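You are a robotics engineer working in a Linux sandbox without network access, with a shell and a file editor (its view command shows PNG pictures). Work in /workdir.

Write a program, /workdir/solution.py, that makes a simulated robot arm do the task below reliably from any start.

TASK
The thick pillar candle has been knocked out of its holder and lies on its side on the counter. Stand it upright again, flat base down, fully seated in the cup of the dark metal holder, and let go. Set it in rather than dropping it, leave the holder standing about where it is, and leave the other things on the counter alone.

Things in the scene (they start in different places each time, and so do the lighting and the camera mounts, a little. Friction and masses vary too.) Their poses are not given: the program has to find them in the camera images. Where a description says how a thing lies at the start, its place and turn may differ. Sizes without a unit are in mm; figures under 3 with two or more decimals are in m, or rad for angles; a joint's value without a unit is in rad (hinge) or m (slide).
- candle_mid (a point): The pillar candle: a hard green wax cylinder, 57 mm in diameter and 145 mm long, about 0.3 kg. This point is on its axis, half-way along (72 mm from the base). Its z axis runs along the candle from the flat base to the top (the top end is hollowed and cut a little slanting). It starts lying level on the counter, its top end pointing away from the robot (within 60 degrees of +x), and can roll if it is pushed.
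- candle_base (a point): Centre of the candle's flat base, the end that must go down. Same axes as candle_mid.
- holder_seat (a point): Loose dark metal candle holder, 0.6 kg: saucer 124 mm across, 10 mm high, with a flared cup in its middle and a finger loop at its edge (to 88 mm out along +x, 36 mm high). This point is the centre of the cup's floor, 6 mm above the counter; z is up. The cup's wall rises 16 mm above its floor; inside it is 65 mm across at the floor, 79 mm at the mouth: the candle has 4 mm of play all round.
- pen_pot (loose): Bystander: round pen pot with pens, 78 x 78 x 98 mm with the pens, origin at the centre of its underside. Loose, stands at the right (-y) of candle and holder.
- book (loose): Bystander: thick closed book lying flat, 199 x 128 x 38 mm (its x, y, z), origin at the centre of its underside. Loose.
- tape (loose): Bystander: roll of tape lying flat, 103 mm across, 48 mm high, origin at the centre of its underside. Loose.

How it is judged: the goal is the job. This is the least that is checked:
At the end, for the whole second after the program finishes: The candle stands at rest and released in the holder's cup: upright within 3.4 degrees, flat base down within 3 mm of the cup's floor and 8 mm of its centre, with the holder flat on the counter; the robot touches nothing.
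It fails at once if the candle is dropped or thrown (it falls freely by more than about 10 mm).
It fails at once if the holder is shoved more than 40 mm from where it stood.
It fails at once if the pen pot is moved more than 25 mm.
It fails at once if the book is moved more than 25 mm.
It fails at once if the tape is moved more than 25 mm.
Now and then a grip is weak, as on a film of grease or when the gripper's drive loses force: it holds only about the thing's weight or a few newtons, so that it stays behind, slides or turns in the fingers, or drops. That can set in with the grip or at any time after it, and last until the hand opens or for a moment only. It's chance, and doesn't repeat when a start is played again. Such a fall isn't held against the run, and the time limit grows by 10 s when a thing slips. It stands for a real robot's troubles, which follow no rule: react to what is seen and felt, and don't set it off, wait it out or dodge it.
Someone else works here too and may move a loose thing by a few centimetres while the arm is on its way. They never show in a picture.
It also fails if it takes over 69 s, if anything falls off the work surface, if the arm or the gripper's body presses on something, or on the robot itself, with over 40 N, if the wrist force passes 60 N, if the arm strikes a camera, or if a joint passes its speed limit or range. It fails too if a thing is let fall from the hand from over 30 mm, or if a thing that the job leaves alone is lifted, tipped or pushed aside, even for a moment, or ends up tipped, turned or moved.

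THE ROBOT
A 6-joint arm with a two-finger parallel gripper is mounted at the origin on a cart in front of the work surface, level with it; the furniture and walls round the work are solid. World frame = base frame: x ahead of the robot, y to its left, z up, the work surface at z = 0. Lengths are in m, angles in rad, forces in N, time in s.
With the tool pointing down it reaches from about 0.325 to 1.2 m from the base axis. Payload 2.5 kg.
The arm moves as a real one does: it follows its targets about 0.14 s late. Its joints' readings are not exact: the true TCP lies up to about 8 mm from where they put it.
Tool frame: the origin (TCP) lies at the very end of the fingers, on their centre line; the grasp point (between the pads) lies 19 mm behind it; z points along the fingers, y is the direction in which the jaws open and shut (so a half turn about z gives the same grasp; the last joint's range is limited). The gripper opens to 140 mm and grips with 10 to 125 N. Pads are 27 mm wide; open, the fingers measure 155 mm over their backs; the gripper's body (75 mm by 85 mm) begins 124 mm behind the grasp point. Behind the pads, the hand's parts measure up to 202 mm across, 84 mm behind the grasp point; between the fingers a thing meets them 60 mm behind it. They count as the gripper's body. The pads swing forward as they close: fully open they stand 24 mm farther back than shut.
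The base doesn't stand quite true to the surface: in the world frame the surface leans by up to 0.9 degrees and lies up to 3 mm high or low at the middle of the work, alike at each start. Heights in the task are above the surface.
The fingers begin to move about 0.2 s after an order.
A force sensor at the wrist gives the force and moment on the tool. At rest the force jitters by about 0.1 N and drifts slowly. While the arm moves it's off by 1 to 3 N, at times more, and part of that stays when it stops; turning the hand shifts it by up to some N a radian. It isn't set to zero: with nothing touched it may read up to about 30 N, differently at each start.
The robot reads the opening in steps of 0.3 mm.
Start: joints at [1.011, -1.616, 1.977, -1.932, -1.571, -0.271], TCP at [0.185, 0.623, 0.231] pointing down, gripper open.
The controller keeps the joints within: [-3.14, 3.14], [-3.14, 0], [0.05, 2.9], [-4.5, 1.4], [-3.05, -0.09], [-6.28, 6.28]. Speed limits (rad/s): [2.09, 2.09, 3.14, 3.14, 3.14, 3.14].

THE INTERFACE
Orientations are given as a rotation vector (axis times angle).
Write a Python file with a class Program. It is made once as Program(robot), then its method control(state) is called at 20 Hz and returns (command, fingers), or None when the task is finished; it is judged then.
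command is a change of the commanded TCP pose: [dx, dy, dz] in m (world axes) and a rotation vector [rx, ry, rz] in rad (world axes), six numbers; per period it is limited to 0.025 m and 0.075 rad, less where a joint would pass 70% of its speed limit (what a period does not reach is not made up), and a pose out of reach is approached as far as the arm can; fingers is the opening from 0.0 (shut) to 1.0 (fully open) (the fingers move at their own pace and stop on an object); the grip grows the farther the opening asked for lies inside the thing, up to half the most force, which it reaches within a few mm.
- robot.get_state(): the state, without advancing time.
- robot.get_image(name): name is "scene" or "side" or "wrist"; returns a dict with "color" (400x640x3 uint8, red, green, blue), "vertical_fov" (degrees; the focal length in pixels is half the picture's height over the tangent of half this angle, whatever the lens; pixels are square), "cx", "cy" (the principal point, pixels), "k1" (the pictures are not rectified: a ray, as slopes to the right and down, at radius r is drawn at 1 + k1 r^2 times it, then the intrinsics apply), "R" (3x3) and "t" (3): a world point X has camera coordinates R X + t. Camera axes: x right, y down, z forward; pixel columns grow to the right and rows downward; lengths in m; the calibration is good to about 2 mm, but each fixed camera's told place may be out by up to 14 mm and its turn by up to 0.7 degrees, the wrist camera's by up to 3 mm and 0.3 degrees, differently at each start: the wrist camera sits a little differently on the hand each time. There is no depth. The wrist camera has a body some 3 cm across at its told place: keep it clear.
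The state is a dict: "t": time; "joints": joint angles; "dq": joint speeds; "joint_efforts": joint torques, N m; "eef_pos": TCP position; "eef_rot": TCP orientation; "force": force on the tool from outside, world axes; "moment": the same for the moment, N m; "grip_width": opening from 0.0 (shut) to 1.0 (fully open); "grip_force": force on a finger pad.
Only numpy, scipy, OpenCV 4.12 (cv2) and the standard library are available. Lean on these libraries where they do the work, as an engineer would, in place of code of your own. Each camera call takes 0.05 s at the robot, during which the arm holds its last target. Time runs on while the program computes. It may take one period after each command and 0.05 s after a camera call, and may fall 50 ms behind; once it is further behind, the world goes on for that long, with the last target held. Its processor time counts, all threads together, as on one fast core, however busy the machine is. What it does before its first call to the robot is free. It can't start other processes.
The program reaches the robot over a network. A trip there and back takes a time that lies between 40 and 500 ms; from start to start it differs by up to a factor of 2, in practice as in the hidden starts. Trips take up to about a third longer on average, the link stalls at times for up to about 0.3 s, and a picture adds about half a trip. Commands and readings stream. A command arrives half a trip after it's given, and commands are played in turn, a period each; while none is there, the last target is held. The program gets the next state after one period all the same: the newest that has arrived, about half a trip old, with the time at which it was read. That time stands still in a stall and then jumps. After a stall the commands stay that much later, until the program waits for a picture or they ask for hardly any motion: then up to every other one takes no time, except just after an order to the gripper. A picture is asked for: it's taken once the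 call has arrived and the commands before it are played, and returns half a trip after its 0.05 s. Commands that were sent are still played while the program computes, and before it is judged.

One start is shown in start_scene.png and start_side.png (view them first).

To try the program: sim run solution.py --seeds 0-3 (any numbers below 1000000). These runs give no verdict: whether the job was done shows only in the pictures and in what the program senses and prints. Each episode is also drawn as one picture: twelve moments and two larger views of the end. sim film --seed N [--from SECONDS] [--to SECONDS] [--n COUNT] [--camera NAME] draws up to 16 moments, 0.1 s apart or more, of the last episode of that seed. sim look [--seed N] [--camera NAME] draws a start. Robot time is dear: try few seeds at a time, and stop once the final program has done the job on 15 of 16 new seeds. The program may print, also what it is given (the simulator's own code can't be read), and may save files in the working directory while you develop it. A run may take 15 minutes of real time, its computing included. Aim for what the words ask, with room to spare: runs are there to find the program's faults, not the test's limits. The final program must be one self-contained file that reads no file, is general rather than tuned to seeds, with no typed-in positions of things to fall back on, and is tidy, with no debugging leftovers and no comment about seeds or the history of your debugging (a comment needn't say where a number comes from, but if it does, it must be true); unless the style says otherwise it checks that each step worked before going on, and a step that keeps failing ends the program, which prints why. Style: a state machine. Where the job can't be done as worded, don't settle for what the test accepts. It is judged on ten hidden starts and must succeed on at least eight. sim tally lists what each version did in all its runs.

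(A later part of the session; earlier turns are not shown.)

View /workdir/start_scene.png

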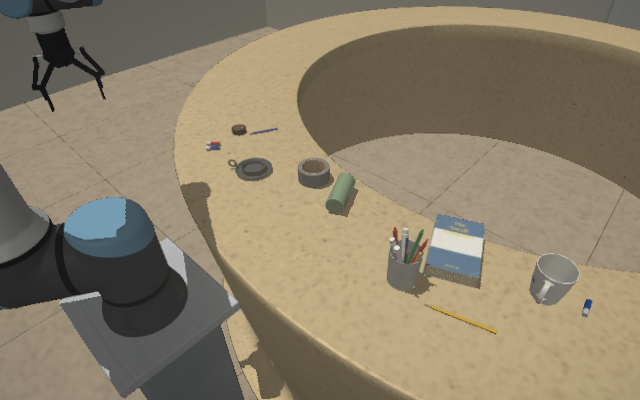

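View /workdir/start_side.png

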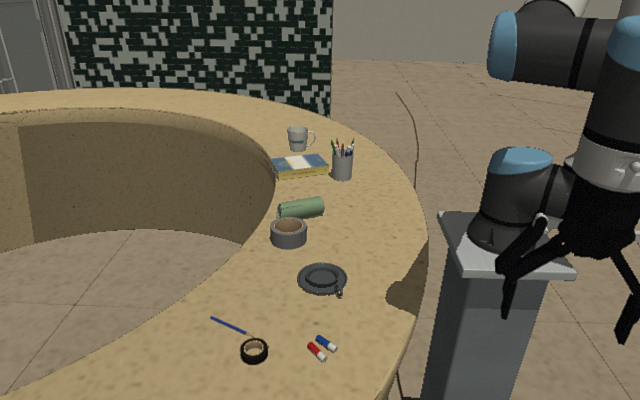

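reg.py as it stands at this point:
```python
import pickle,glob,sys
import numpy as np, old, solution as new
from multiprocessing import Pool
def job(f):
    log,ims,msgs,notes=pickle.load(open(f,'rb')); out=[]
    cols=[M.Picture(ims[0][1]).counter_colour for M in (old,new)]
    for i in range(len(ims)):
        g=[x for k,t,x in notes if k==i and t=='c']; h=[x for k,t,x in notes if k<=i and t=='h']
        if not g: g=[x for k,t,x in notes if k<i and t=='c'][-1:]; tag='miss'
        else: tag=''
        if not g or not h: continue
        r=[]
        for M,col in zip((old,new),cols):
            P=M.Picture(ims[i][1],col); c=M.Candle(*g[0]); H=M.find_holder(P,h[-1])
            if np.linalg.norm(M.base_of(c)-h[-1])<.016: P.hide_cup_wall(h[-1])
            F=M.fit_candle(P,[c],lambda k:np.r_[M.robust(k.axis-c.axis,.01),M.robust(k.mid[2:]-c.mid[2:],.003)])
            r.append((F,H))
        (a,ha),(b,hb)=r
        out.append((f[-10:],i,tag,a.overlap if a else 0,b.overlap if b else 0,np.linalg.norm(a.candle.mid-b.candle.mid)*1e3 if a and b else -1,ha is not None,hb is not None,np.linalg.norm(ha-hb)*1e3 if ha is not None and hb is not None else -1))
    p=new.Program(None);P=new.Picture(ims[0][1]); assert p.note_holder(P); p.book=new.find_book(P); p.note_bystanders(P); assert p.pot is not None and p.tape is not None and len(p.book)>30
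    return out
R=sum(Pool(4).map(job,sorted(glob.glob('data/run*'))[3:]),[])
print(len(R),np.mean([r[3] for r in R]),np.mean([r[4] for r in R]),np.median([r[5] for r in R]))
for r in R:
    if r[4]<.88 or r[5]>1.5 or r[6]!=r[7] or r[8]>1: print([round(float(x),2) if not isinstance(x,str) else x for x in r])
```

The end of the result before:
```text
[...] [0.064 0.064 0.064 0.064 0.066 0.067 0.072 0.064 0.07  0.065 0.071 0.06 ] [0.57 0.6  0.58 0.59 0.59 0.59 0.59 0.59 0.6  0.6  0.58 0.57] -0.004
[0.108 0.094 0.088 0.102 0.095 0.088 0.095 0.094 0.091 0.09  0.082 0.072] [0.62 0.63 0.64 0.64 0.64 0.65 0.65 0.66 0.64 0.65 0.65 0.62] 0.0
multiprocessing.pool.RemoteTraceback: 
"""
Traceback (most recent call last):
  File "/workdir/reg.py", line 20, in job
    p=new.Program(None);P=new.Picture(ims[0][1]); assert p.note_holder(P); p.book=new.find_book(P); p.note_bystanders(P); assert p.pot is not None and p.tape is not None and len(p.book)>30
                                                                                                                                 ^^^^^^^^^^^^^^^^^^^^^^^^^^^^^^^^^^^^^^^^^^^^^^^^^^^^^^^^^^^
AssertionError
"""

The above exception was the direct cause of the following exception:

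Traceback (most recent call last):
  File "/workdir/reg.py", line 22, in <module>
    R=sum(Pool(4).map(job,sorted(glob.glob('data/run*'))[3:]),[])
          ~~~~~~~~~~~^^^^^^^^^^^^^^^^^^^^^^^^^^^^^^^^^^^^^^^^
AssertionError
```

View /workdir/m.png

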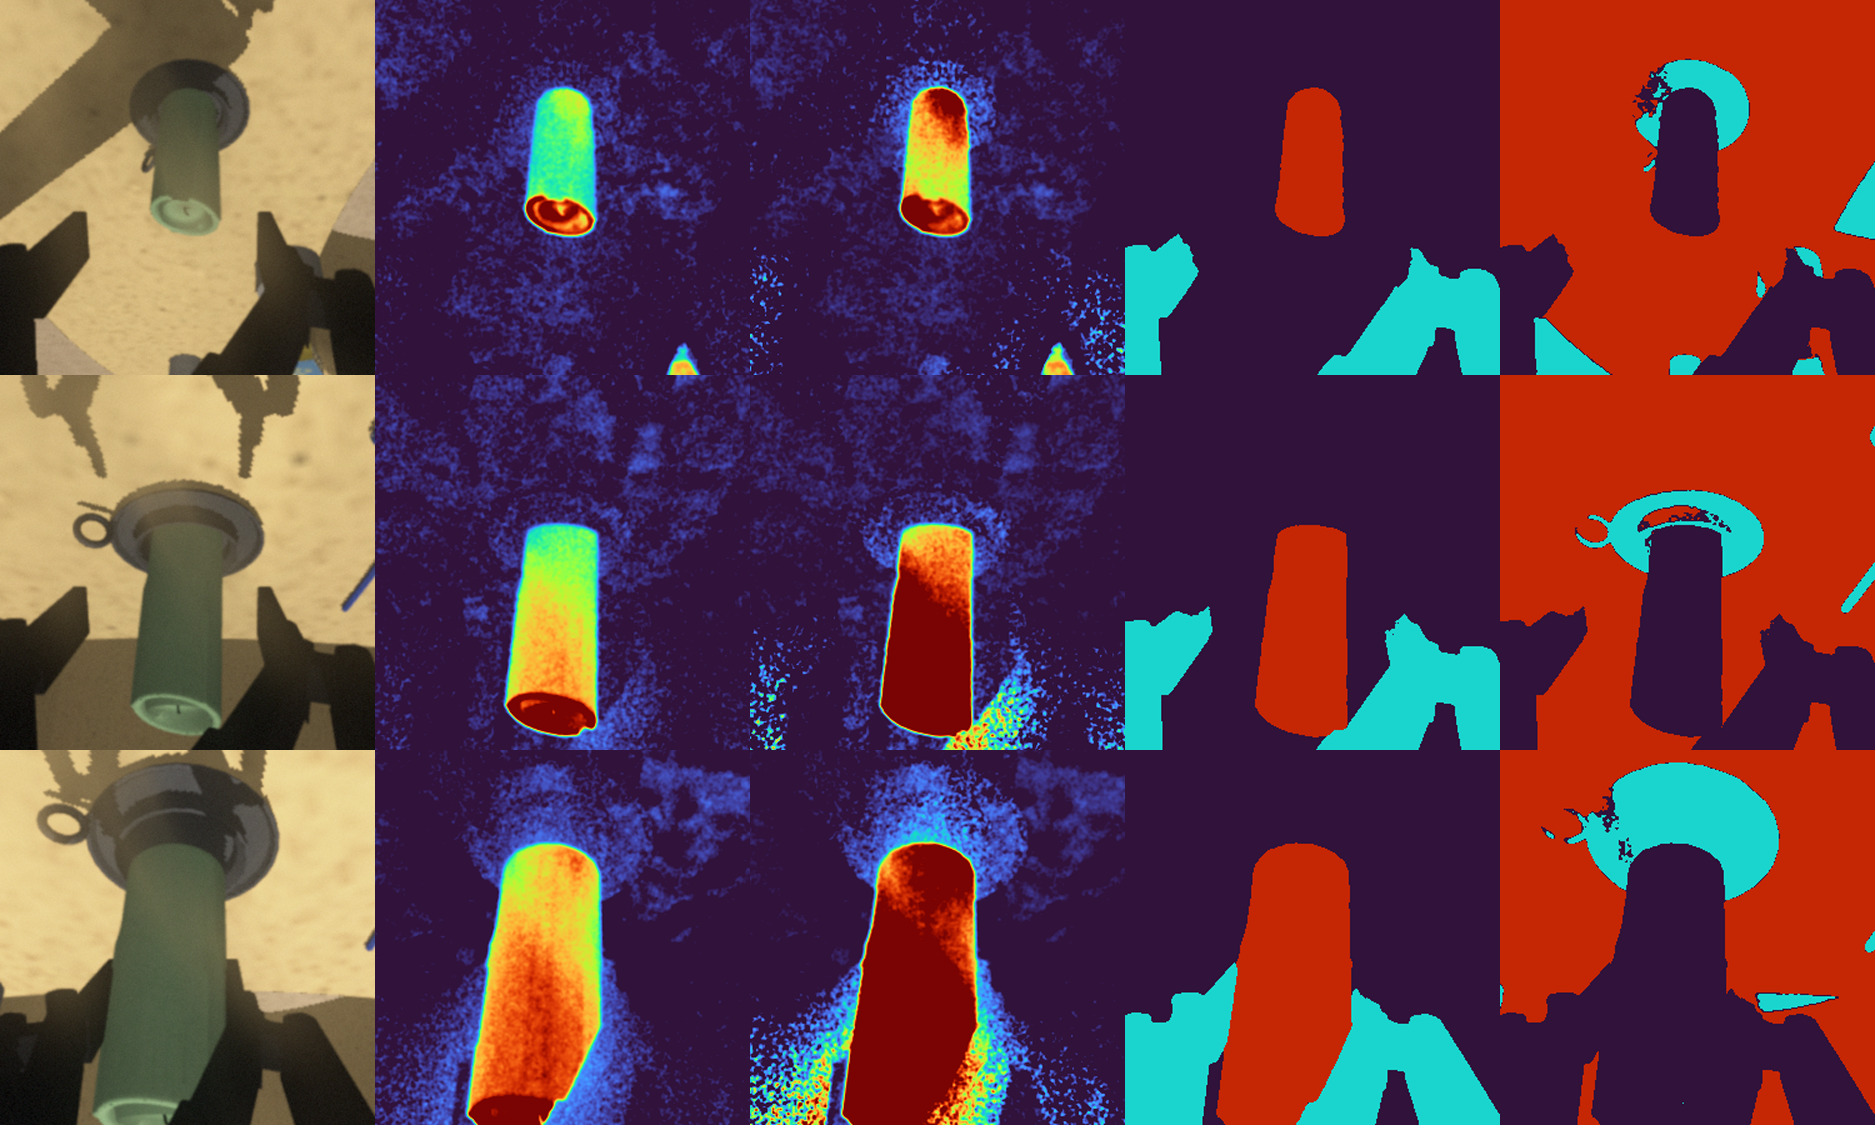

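```bash
cd /workdir; export OMP_NUM_THREADS=1; python3 - <<'E'
t=open('reg.py').read()
t=t.replace("; assert p.pot is not None and p.tape is not None and len(p.book)>30","\n    if not(p.pot is not None and p.tape is not None and len(p.book)>30): print('BYST',f,p.pot,p.tape,len(p.book),len(old.find_book(old.Picture(ims[0][1]))))")
open('reg.py','w').write(t)
E
python3 reg.py
```

```text
BYST data/run_1799218920269558.pkl [ 0.488 -0.444] [ 0.692 -0.018] 27 27
BYST data/run_1799219864670781.pkl [ 0.488 -0.444] [ 0.692 -0.018] 27 27
BYST data/run_1799219311434229.pkl [ 0.488 -0.444] [ 0.692 -0.018] 27 27
BYST data/run_1799220081744358.pkl [ 0.488 -0.444] [ 0.692 -0.018] 27 27
243 0.9017719420196778 0.9071423918902624 0.1973114143188251
['619190.pkl', 2.0, '', 0.95, 0.96, 1.85, 1.0, 1.0, 0.56]
['646543.pkl', 1.0, '', 0.95, 0.95, 0.13, 1.0, 1.0, 2.1]
['069967.pkl', 7.0, '', 0.95, 0.95, 3.14, 1.0, 1.0, 1.51]
['874361.pkl', 0.0, '', 0.95, 0.95, 1.62, 1.0, 1.0, 0.38]
['065003.pkl', 5.0, '', 0.96, 0.97, 1.75, 1.0, 1.0, 0.54]
['065003.pkl', 8.0, '', 0.93, 0.94, 0.84, 1.0, 1.0, 1.37]
['603476.pkl', 0.0, '', 0.95, 0.96, 2.95, 1.0, 1.0, 0.03]
['044358.pkl', 0.0, '', 0.95, 0.96, 2.95, 1.0, 1.0, 0.03]
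['434229.pkl', 4.0, 'miss', 0.0, 0.0, -1.0, 1.0, 1.0, 0.18]
['434229.pkl', 5.0, '', 0.94, 0.95, 2.59, 1.0, 1.0, 0.24]
['533519.pkl', 7.0, '', 0.95, 0.96, 3.3, 1.0, 1.0, 1.35]
['667216.pkl', 0.0, '', 0.95, 0.96, 2.95, 1.0, 1.0, 0.03]
['667216.pkl', 5.0, '', 0.94, 0.94, 2.0, 1.0, 1.0, 0.8]
['667216.pkl', 6.0, '', 0.95, 0.96, 2.37, 1.0, 1.0, 0.81]
['670781.pkl', 4.0, 'miss', 0.0, 0.0, -1.0, 1.0, 1.0, 0.25]
['670781.pkl', 5.0, 'miss', 0.0, 0.0, -1.0, 1.0, 1.0, 0.16]
['670781.pkl', 6.0, 'miss', 0.0, 0.0, -1.0, 1.0, 1.0, 1.01]
['670781.pkl', 7.0, 'miss', 0.0, 0.0, -1.0, 1.0, 1.0, 0.04]
['670781.pkl', 8.0, 'miss', 0.0, 0.0, -1.0, 1.0, 1.0, 0.15]
['670781.pkl', 9.0, 'miss', 0.0, 0.0, -1.0, 1.0, 1.0, 1.13]
['670781.pkl', 10.0, 'miss', 0.0, 0.0, -1.0, 1.0, 1.0, 0.05]
['328374.pkl', 0.0, '', 0.95, 0.96, 2.95, 1.0, 1.0, 0.03]
['328374.pkl', 4.0, '', 0.0, 0.0, -1.0, 0.0, 0.0, -1.0]
['506931.pkl', 7.0, '', 0.95, 0.95, 2.78, 1.0, 1.0, 1.46]
['744358.pkl', 4.0, 'miss', 0.0, 0.0, -1.0, 0.0, 0.0, -1.0]
['145130.pkl', 4.0, 'miss', 0.0, 0.0, -1.0, 1.0, 1.0, 0.09]
['987045.pkl', 0.0, '', 0.95, 0.96, 2.95, 1.0, 1.0, 0.03]
['098771.pkl', 8.0, '', 0.93, 0.93, 1.09, 1.0, 1.0, 1.32]
['149214.pkl', 10.0, '', 0.94, 0.95, 0.4, 1.0, 1.0, 1.15]
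['307677.pkl', 0.0, '', 0.95, 0.95, 1.62, 1.0, 1.0, 0.38]
['307677.pkl', 6.0, '', 0.95, 0.96, 3.0, 1.0, 1.0, 0.39]
['676292.pkl', 3.0, '', 0.95, 0.95, 1.77, 0.0, 0.0, -1.0]
['676292.pkl', 4.0, '', 0.95, 0.95, 2.51, 0.0, 0.0, -1.0]
['676292.pkl', 5.0, '', 0.96, 0.97, 1.74, 1.0, 1.0, 0.69]
['015676.pkl', 1.0, 'miss', 0.0, 0.0, -1.0, 1.0, 1.0, 0.3]
```

```bash
cd /workdir; sim run solution.py --seeds 2000,2004,3000-3005 > f2.txt; grep -v -E "\] (survey|approach|grip|lift|carry|align|seat|release|inspect)$|printed|drawn|done:" f2.txt
```

```text
seed 2000: ran (27.91 s, 0.92 s of it while the program computed)
  peaks (forces smoothed over 0.04 s; joint_speed as a share of its limit): {'wrist_N': 10.05, 'joint_speed': 0.54}; upsets: ['candle was moved 18 mm at 4.2 s']
    [ 22.0 s] support felt 0.8 mm above the height expected
    [ 26.5 s] the candle stands 0.2 mm off the cup's centre, tilted 1.3 degrees
seed 2004: ran (26.35 s, 0.91 s of it while the program computed)
  peaks (forces smoothed over 0.04 s; joint_speed as a share of its limit): {'wrist_N': 21.69, 'joint_speed': 0.54}; upsets: ['candle was moved 35 mm at 4.2 s']
    [ 20.8 s] support felt -0.4 mm above the height expected
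    [ 24.9 s] the candle stands 2.3 mm off the cup's centre, tilted 0.7 degrees
seed 3000: ran (25.63 s, 1.29 s of it while the program computed)
  peaks (forces smoothed over 0.04 s; joint_speed as a share of its limit): {'wrist_N': 11.5, 'joint_speed': 0.54}; upsets: ['candle was moved 17 mm at 4.2 s']
    [ 19.9 s] support felt 1.7 mm above the height expected
    [ 24.2 s] the candle stands 0.2 mm off the cup's centre, tilted 1.4 degrees
seed 3001: ran (25.9 s, 0.83 s of it while the program computed)
  peaks (forces smoothed over 0.04 s; joint_speed as a share of its limit): {'wrist_N': 18.42, 'joint_speed': 0.54}
    [ 20.0 s] support felt -0.7 mm above the height expected
    [ 24.4 s] the candle stands 2.5 mm off the cup's centre, tilted 1.1 degrees
seed 3002: ran (26.03 s, 0.94 s of it while the program computed)
  peaks (forces smoothed over 0.04 s; joint_speed as a share of its limit): {'wrist_N': 10.67, 'joint_speed': 0.54}
    [ 20.0 s] support felt 0.4 mm above the height expected
    [ 24.5 s] the candle stands 1.6 mm off the cup's centre, tilted 1.4 degrees
seed 3003: ran (26.83 s, 1.04 s of it while the program computed)
  peaks (forces smoothed over 0.04 s; joint_speed as a share of its limit): {'wrist_N': 26.17, 'joint_speed': 0.54}
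    [ 21.2 s] support felt -0.7 mm above the height expected
    [ 25.4 s] the candle stands 1.9 mm off the cup's centre, tilted 1.4 degrees
seed 3004: ran (28.28 s, 0.97 s of it while the program computed)
  peaks (forces smoothed over 0.04 s; joint_speed as a share of its limit): {'wrist_N': 11.43, 'joint_speed': 0.54}
    [ 22.5 s] support felt -0.4 mm above the height expected
    [ 26.8 s] the candle stands 1.5 mm off the cup's centre, tilted 0.8 degrees
seed 3005: ran (29.84 s, 1.19 s of it while the program computed)
  peaks (forces smoothed over 0.04 s; joint_speed as a share of its limit): {'wrist_N': 20.9, 'joint_speed': 0.54}; upsets: ['candle was moved 35 mm at 6.1 s']
    [  3.1 s] the tape or the pen pot isn't seen
    [ 24.3 s] support felt -0.5 mm above the height expected
    [ 28.4 s] the candle stands 2.7 mm off the cup's centre, tilted 1.1 degrees
8 run
```

```bash
cd /workdir; sim run solution.py --seeds 3006-3015 > f3.txt; grep -v -E "\] (survey|approach|grip|lift|carry|align|seat|release|inspect)$|printed|drawn|done:" f3.txt; grep -c done: f2.txt f3.txt; python3 - <<'E'
import cv2,glob,re,numpy as np
fs=re.findall(r'picture: (\S+_3\d\d\d.png)',open('f2.txt').read()+open('f3.txt').read()); o=[]
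for f in fs:
    im=cv2.imread(f); a=cv2.resize(im[675:,600:],(480,360)); cv2.putText(a,f[-8:-4],(5,50),0,.8,(0,255,255),2); o.append(a)
cv2.imwrite('m.png',np.vstack([np.hstack(o[i:i+4]) for i in range(0,16,4)]))
E
sim look --seed 3005
```

View /workdir/m.png

```text
seed 3006: ran (26.1 s, 1.14 s of it while the program computed)
  peaks (forces smoothed over 0.04 s; joint_speed as a share of its limit): {'wrist_N': 15.89, 'joint_speed': 0.54}; upsets: ['candle was moved 27 mm at 4.3 s']
    [ 20.3 s] support felt -0.1 mm above the height expected
    [ 24.6 s] the candle stands 2.4 mm off the cup's centre, tilted 1.2 degrees
seed 3007: ran (24.77 s, 1.02 s of it while the program computed)
  peaks (forces smoothed over 0.04 s; joint_speed as a share of its limit): {'wrist_N': 9.85, 'joint_speed': 0.54}; upsets: ['candle was moved 22 mm at 4.2 s']
    [ 19.3 s] support felt -0.8 mm above the height expected
    [ 23.4 s] the candle stands 1.6 mm off the cup's centre, tilted 0.8 degrees
seed 3008: ran (27.53 s, 1.19 s of it while the program computed)
  peaks (forces smoothed over 0.04 s; joint_speed as a share of its limit): {'wrist_N': 16.4, 'joint_speed': 0.54}; upsets: ['candle was moved 26 mm at 4.4 s']
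    [ 21.7 s] support felt 1.0 mm above the height expected
    [ 26.1 s] the candle stands 0.6 mm off the cup's centre, tilted 1.8 degrees
seed 3009: ran (23.75 s, 1.03 s of it while the program computed)
  peaks (forces smoothed over 0.04 s; joint_speed as a share of its limit): {'wrist_N': 13.44, 'joint_speed': 0.54}; upsets: ['candle was moved 21 mm at 4.1 s']
    [ 18.2 s] support felt 0.6 mm above the height expected
    [ 22.3 s] the candle stands 0.9 mm off the cup's centre, tilted 1.0 degrees
seed 3010: ran (27.65 s, 0.88 s of it while the program computed)
  peaks (forces smoothed over 0.04 s; joint_speed as a share of its limit): {'wrist_N': 10.27, 'joint_speed': 0.54}; upsets: ['candle was moved 18 mm at 4.6 s']
    [ 21.6 s] support felt -0.1 mm above the height expected
    [ 26.2 s] the candle stands 1.4 mm off the cup's centre, tilted 1.1 degrees
seed 3011: ran (26.77 s, 1.04 s of it while the program computed)
  peaks (forces smoothed over 0.04 s; joint_speed as a share of its limit): {'wrist_N': 19.97, 'joint_speed': 0.55}; upsets: ['candle was moved 27 mm at 4.2 s']
    [ 21.0 s] support felt -0.2 mm above the height expected
    [ 25.4 s] the candle stands 1.9 mm off the cup's centre, tilted 1.0 degrees
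seed 3012: ran (26.13 s, 0.97 s of it while the program computed)
  peaks (forces smoothed over 0.04 s; joint_speed as a share of its limit): {'wrist_N': 15.49, 'joint_speed': 0.54}
    [ 20.5 s] support felt -0.2 mm above the height expected
    [ 24.7 s] the candle stands 1.2 mm off the cup's centre, tilted 0.9 degrees
seed 3013: ran (25.93 s, 1.13 s of it while the program computed)
  peaks (forces smoothed over 0.04 s; joint_speed as a share of its limit): {'wrist_N': 11.01, 'joint_speed': 0.54}
    [ 19.8 s] support felt -0.1 mm above the height expected
    [ 24.4 s] the candle stands 2.6 mm off the cup's centre, tilted 1.3 degrees
seed 3014: ran (27.07 s, 1.11 s of it while the program computed)
  peaks (forces smoothed over 0.04 s; joint_speed as a share of its limit): {'wrist_N': 22.12, 'joint_speed': 0.54}; upsets: ['candle was moved 22 mm at 4.3 s']
    [ 21.3 s] support felt -0.2 mm above the height expected
    [ 25.6 s] the candle stands 1.5 mm off the cup's centre, tilted 0.9 degrees
seed 3015: ran (24.98 s, 0.83 s of it while the program computed)
  peaks (forces smoothed over 0.04 s; joint_speed as a share of its limit): {'wrist_N': 17.36, 'joint_speed': 0.54}; upsets: ['candle was moved 17 mm at 4.0 s']
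    [ 19.2 s] support felt 1.0 mm above the height expected
    [ 23.5 s] the candle stands 0.7 mm off the cup's centre, tilted 0.9 degrees
10 run
f2.txt:8
f3.txt:10
picture: /workdir/pics/look_37.png
```

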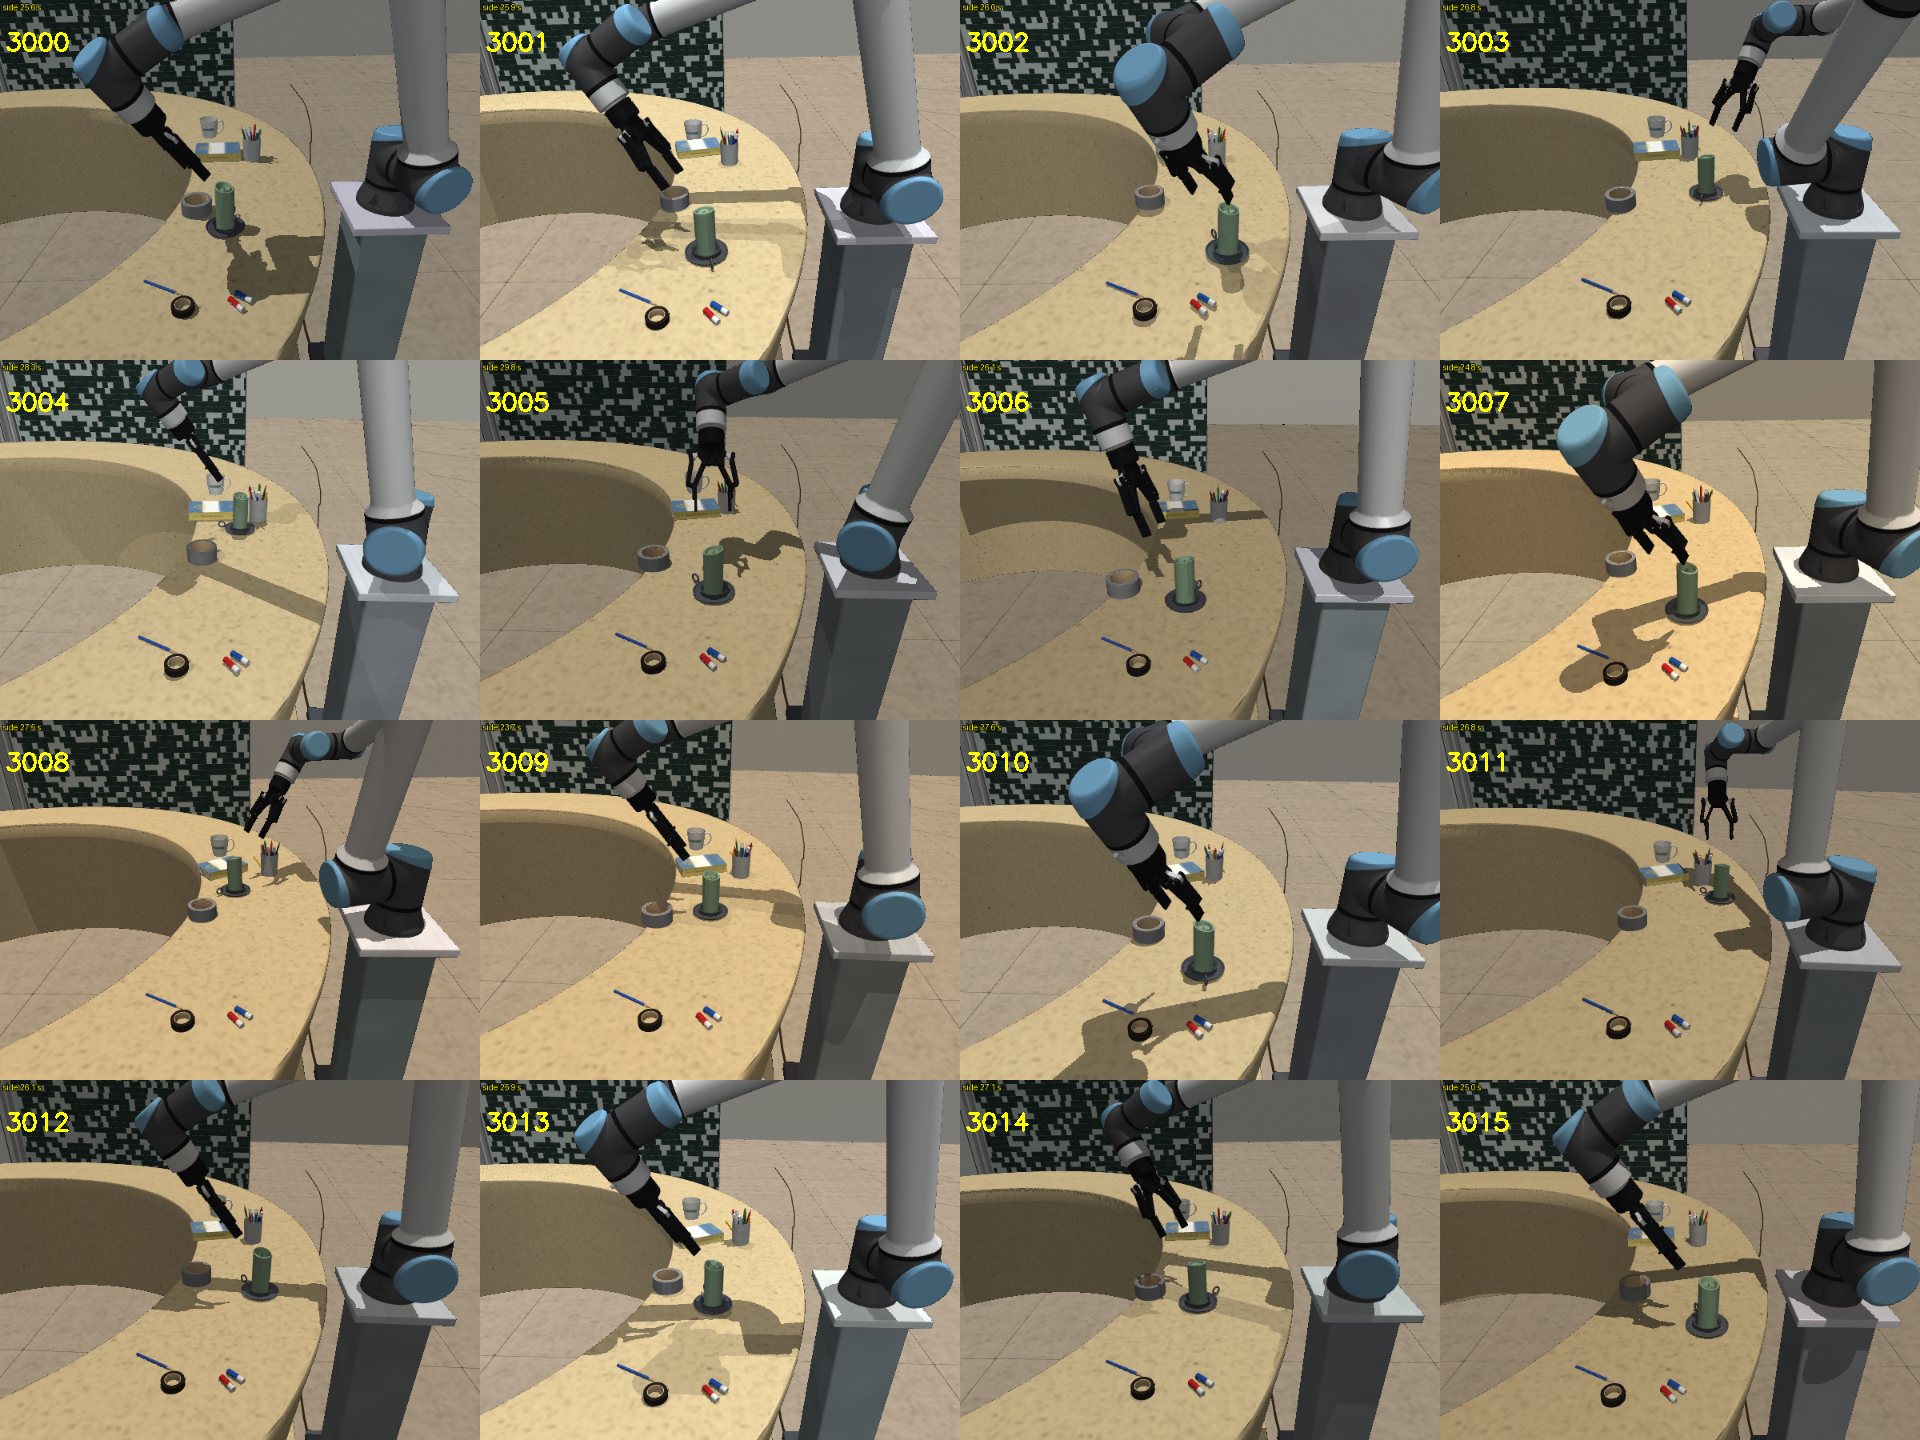

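```bash
cd /workdir; python3 - <<'E'
import cv2,re,numpy as np
fs=re.findall(r'picture: (\S+_3\d\d\d.png)',open('f2.txt').read()+open('f3.txt').read()); o=[]
for f in fs:
    im=cv2.imread(f); a=cv2.cvtColor(im[0:225,0:300],6); b=cv2.cvtColor(im[450:675,900:1200],6)
    o.append(cv2.resize(np.dstack([b,b,a])[65:185,85:265],(480,320),interpolation=cv2.INTER_CUBIC))
cv2.imwrite('m.png',np.vstack([np.hstack(o[i:i+4]) for i in range(0,16,4)]))
E
sim tally | tail -8; grep -n -i -E "seed|pickle|open\(|todo|debug" solution.py; wc -l solution.py; mkdir -p dev && mv dbg.py dev.py ed.py f[a-e].py i.py inj*.py kin.py mk* mont.py old.py p1.py probe*.py re*.py s1.txt show.py synth.py t[0-9].py trace.py forces.py o[1-4] f[1-3].txt ma.png m2.png dev/; ls
```

View /workdir/m.png

```text
version 17, fc.py: 1 runs, on seeds 104; peak wrist force 14 N, highest fall 19 mm, largest shift of a thing to be left alone 8 mm
version 18, fe.py: 1 runs, on seeds 9; peak wrist force 20 N, highest fall 1 mm, largest shift of a thing to be left alone 0 mm
version 19, fd.py: 1 runs, on seeds 103; peak wrist force 19 N, highest fall 0 mm, largest shift of a thing to be left alone 0 mm
version 20, fb.py: 1 runs, on seeds 101; peak wrist force 23 N, highest fall 2 mm, largest shift of a thing to be left alone 0 mm
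version 21, fc.py: 1 runs, on seeds 102; peak wrist force 11 N, highest fall 19 mm, largest shift of a thing to be left alone 0 mm
version 22, solution.py: 8 runs, on seeds 2000-2007; peak wrist force 22 N, highest fall 0 mm, largest shift of a thing to be left alone 0 mm
version 23, dev.py: 2 runs, on seeds 2000,2004; peak wrist force 10 N, highest fall 0 mm, largest shift of a thing to be left alone 0 mm
version 24, solution.py as it stands: 18 runs, on seeds 2000,2004,3000-3015; peak wrist force 26 N, highest fall 0 mm, largest shift of a thing to be left alone 0 mm
1248 solution.py
data
dev
m.png
pics
solution.py
start_scene.png
start_side.png
```

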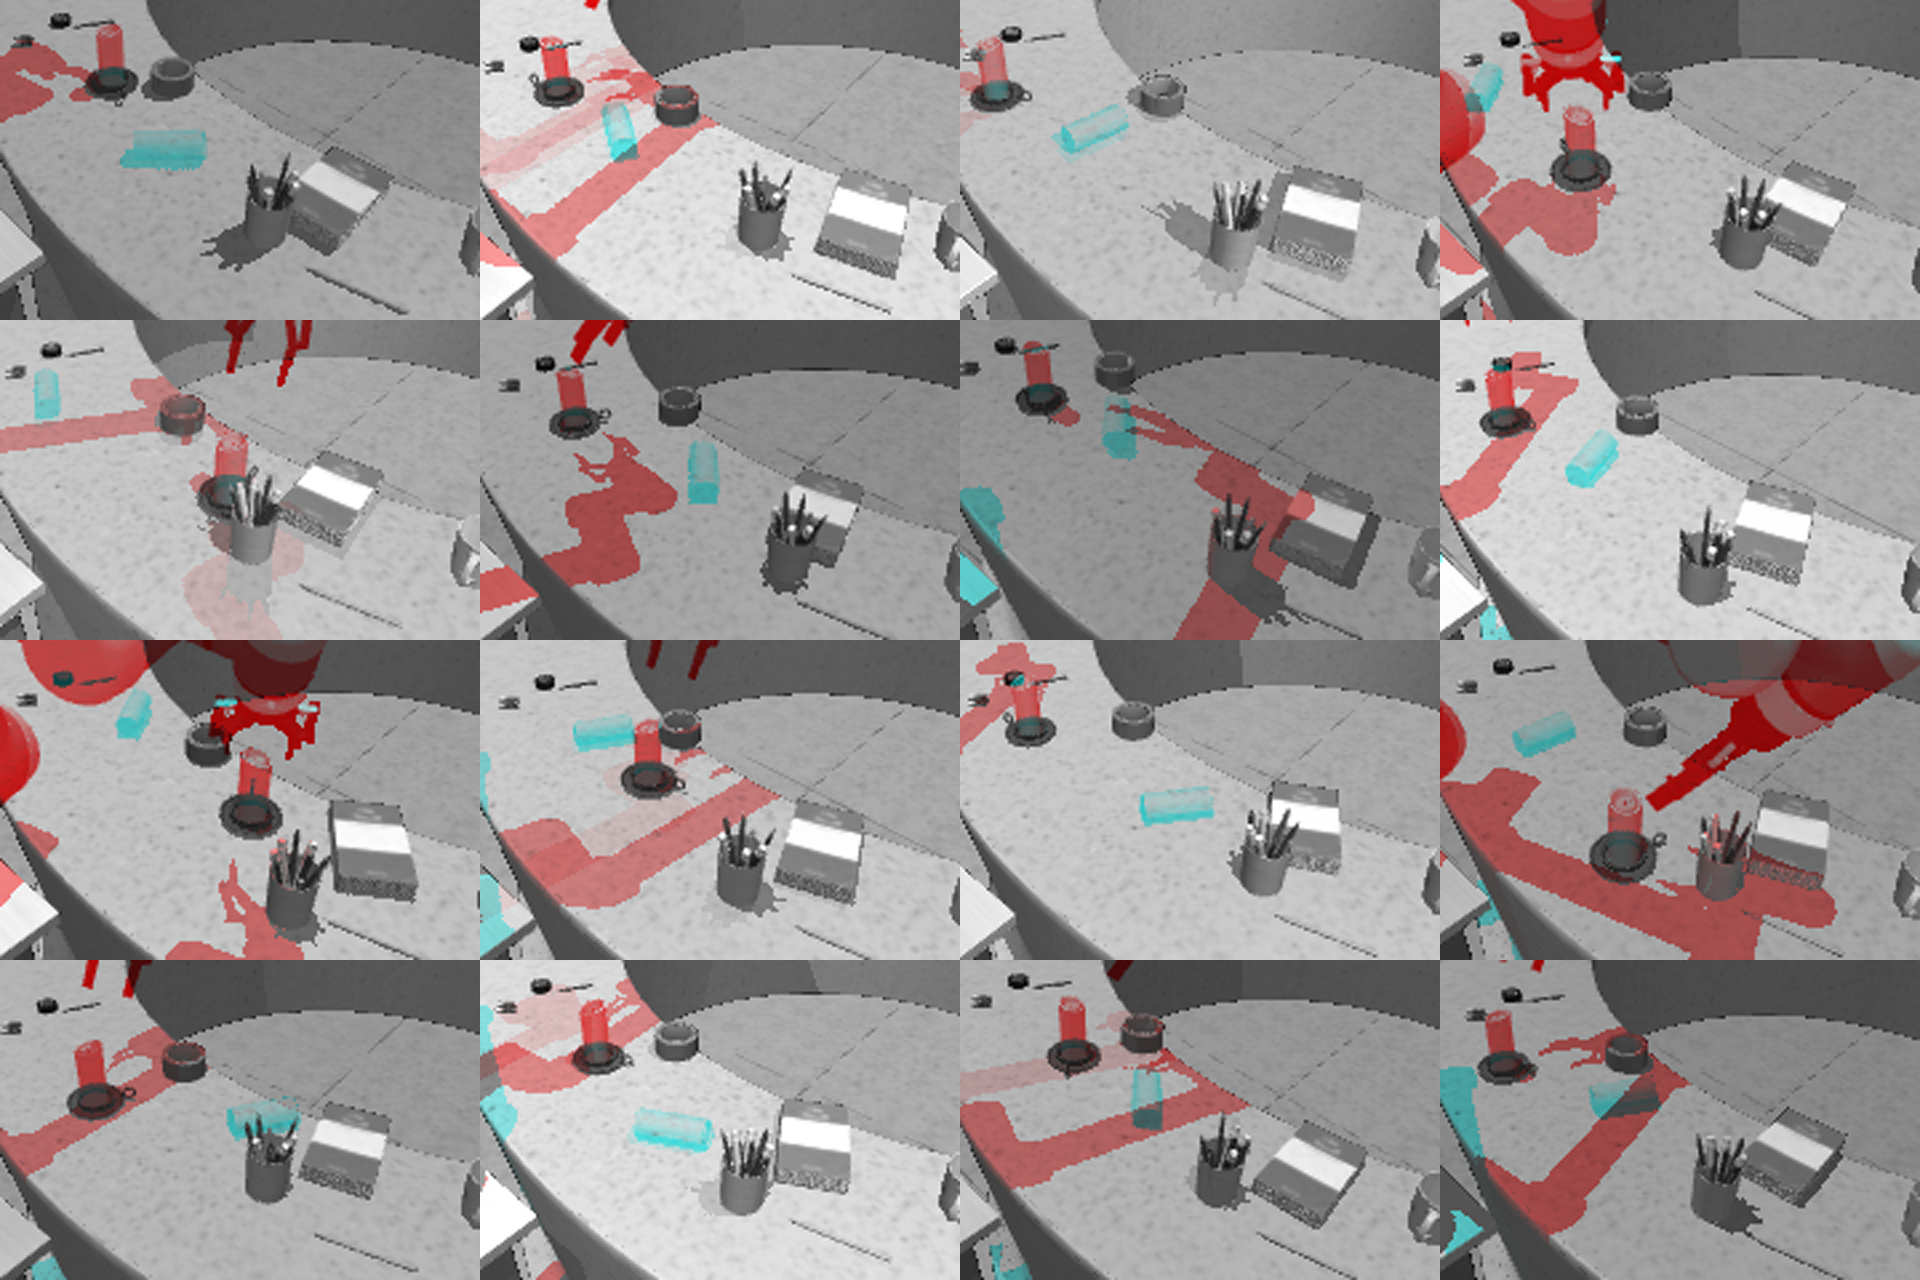

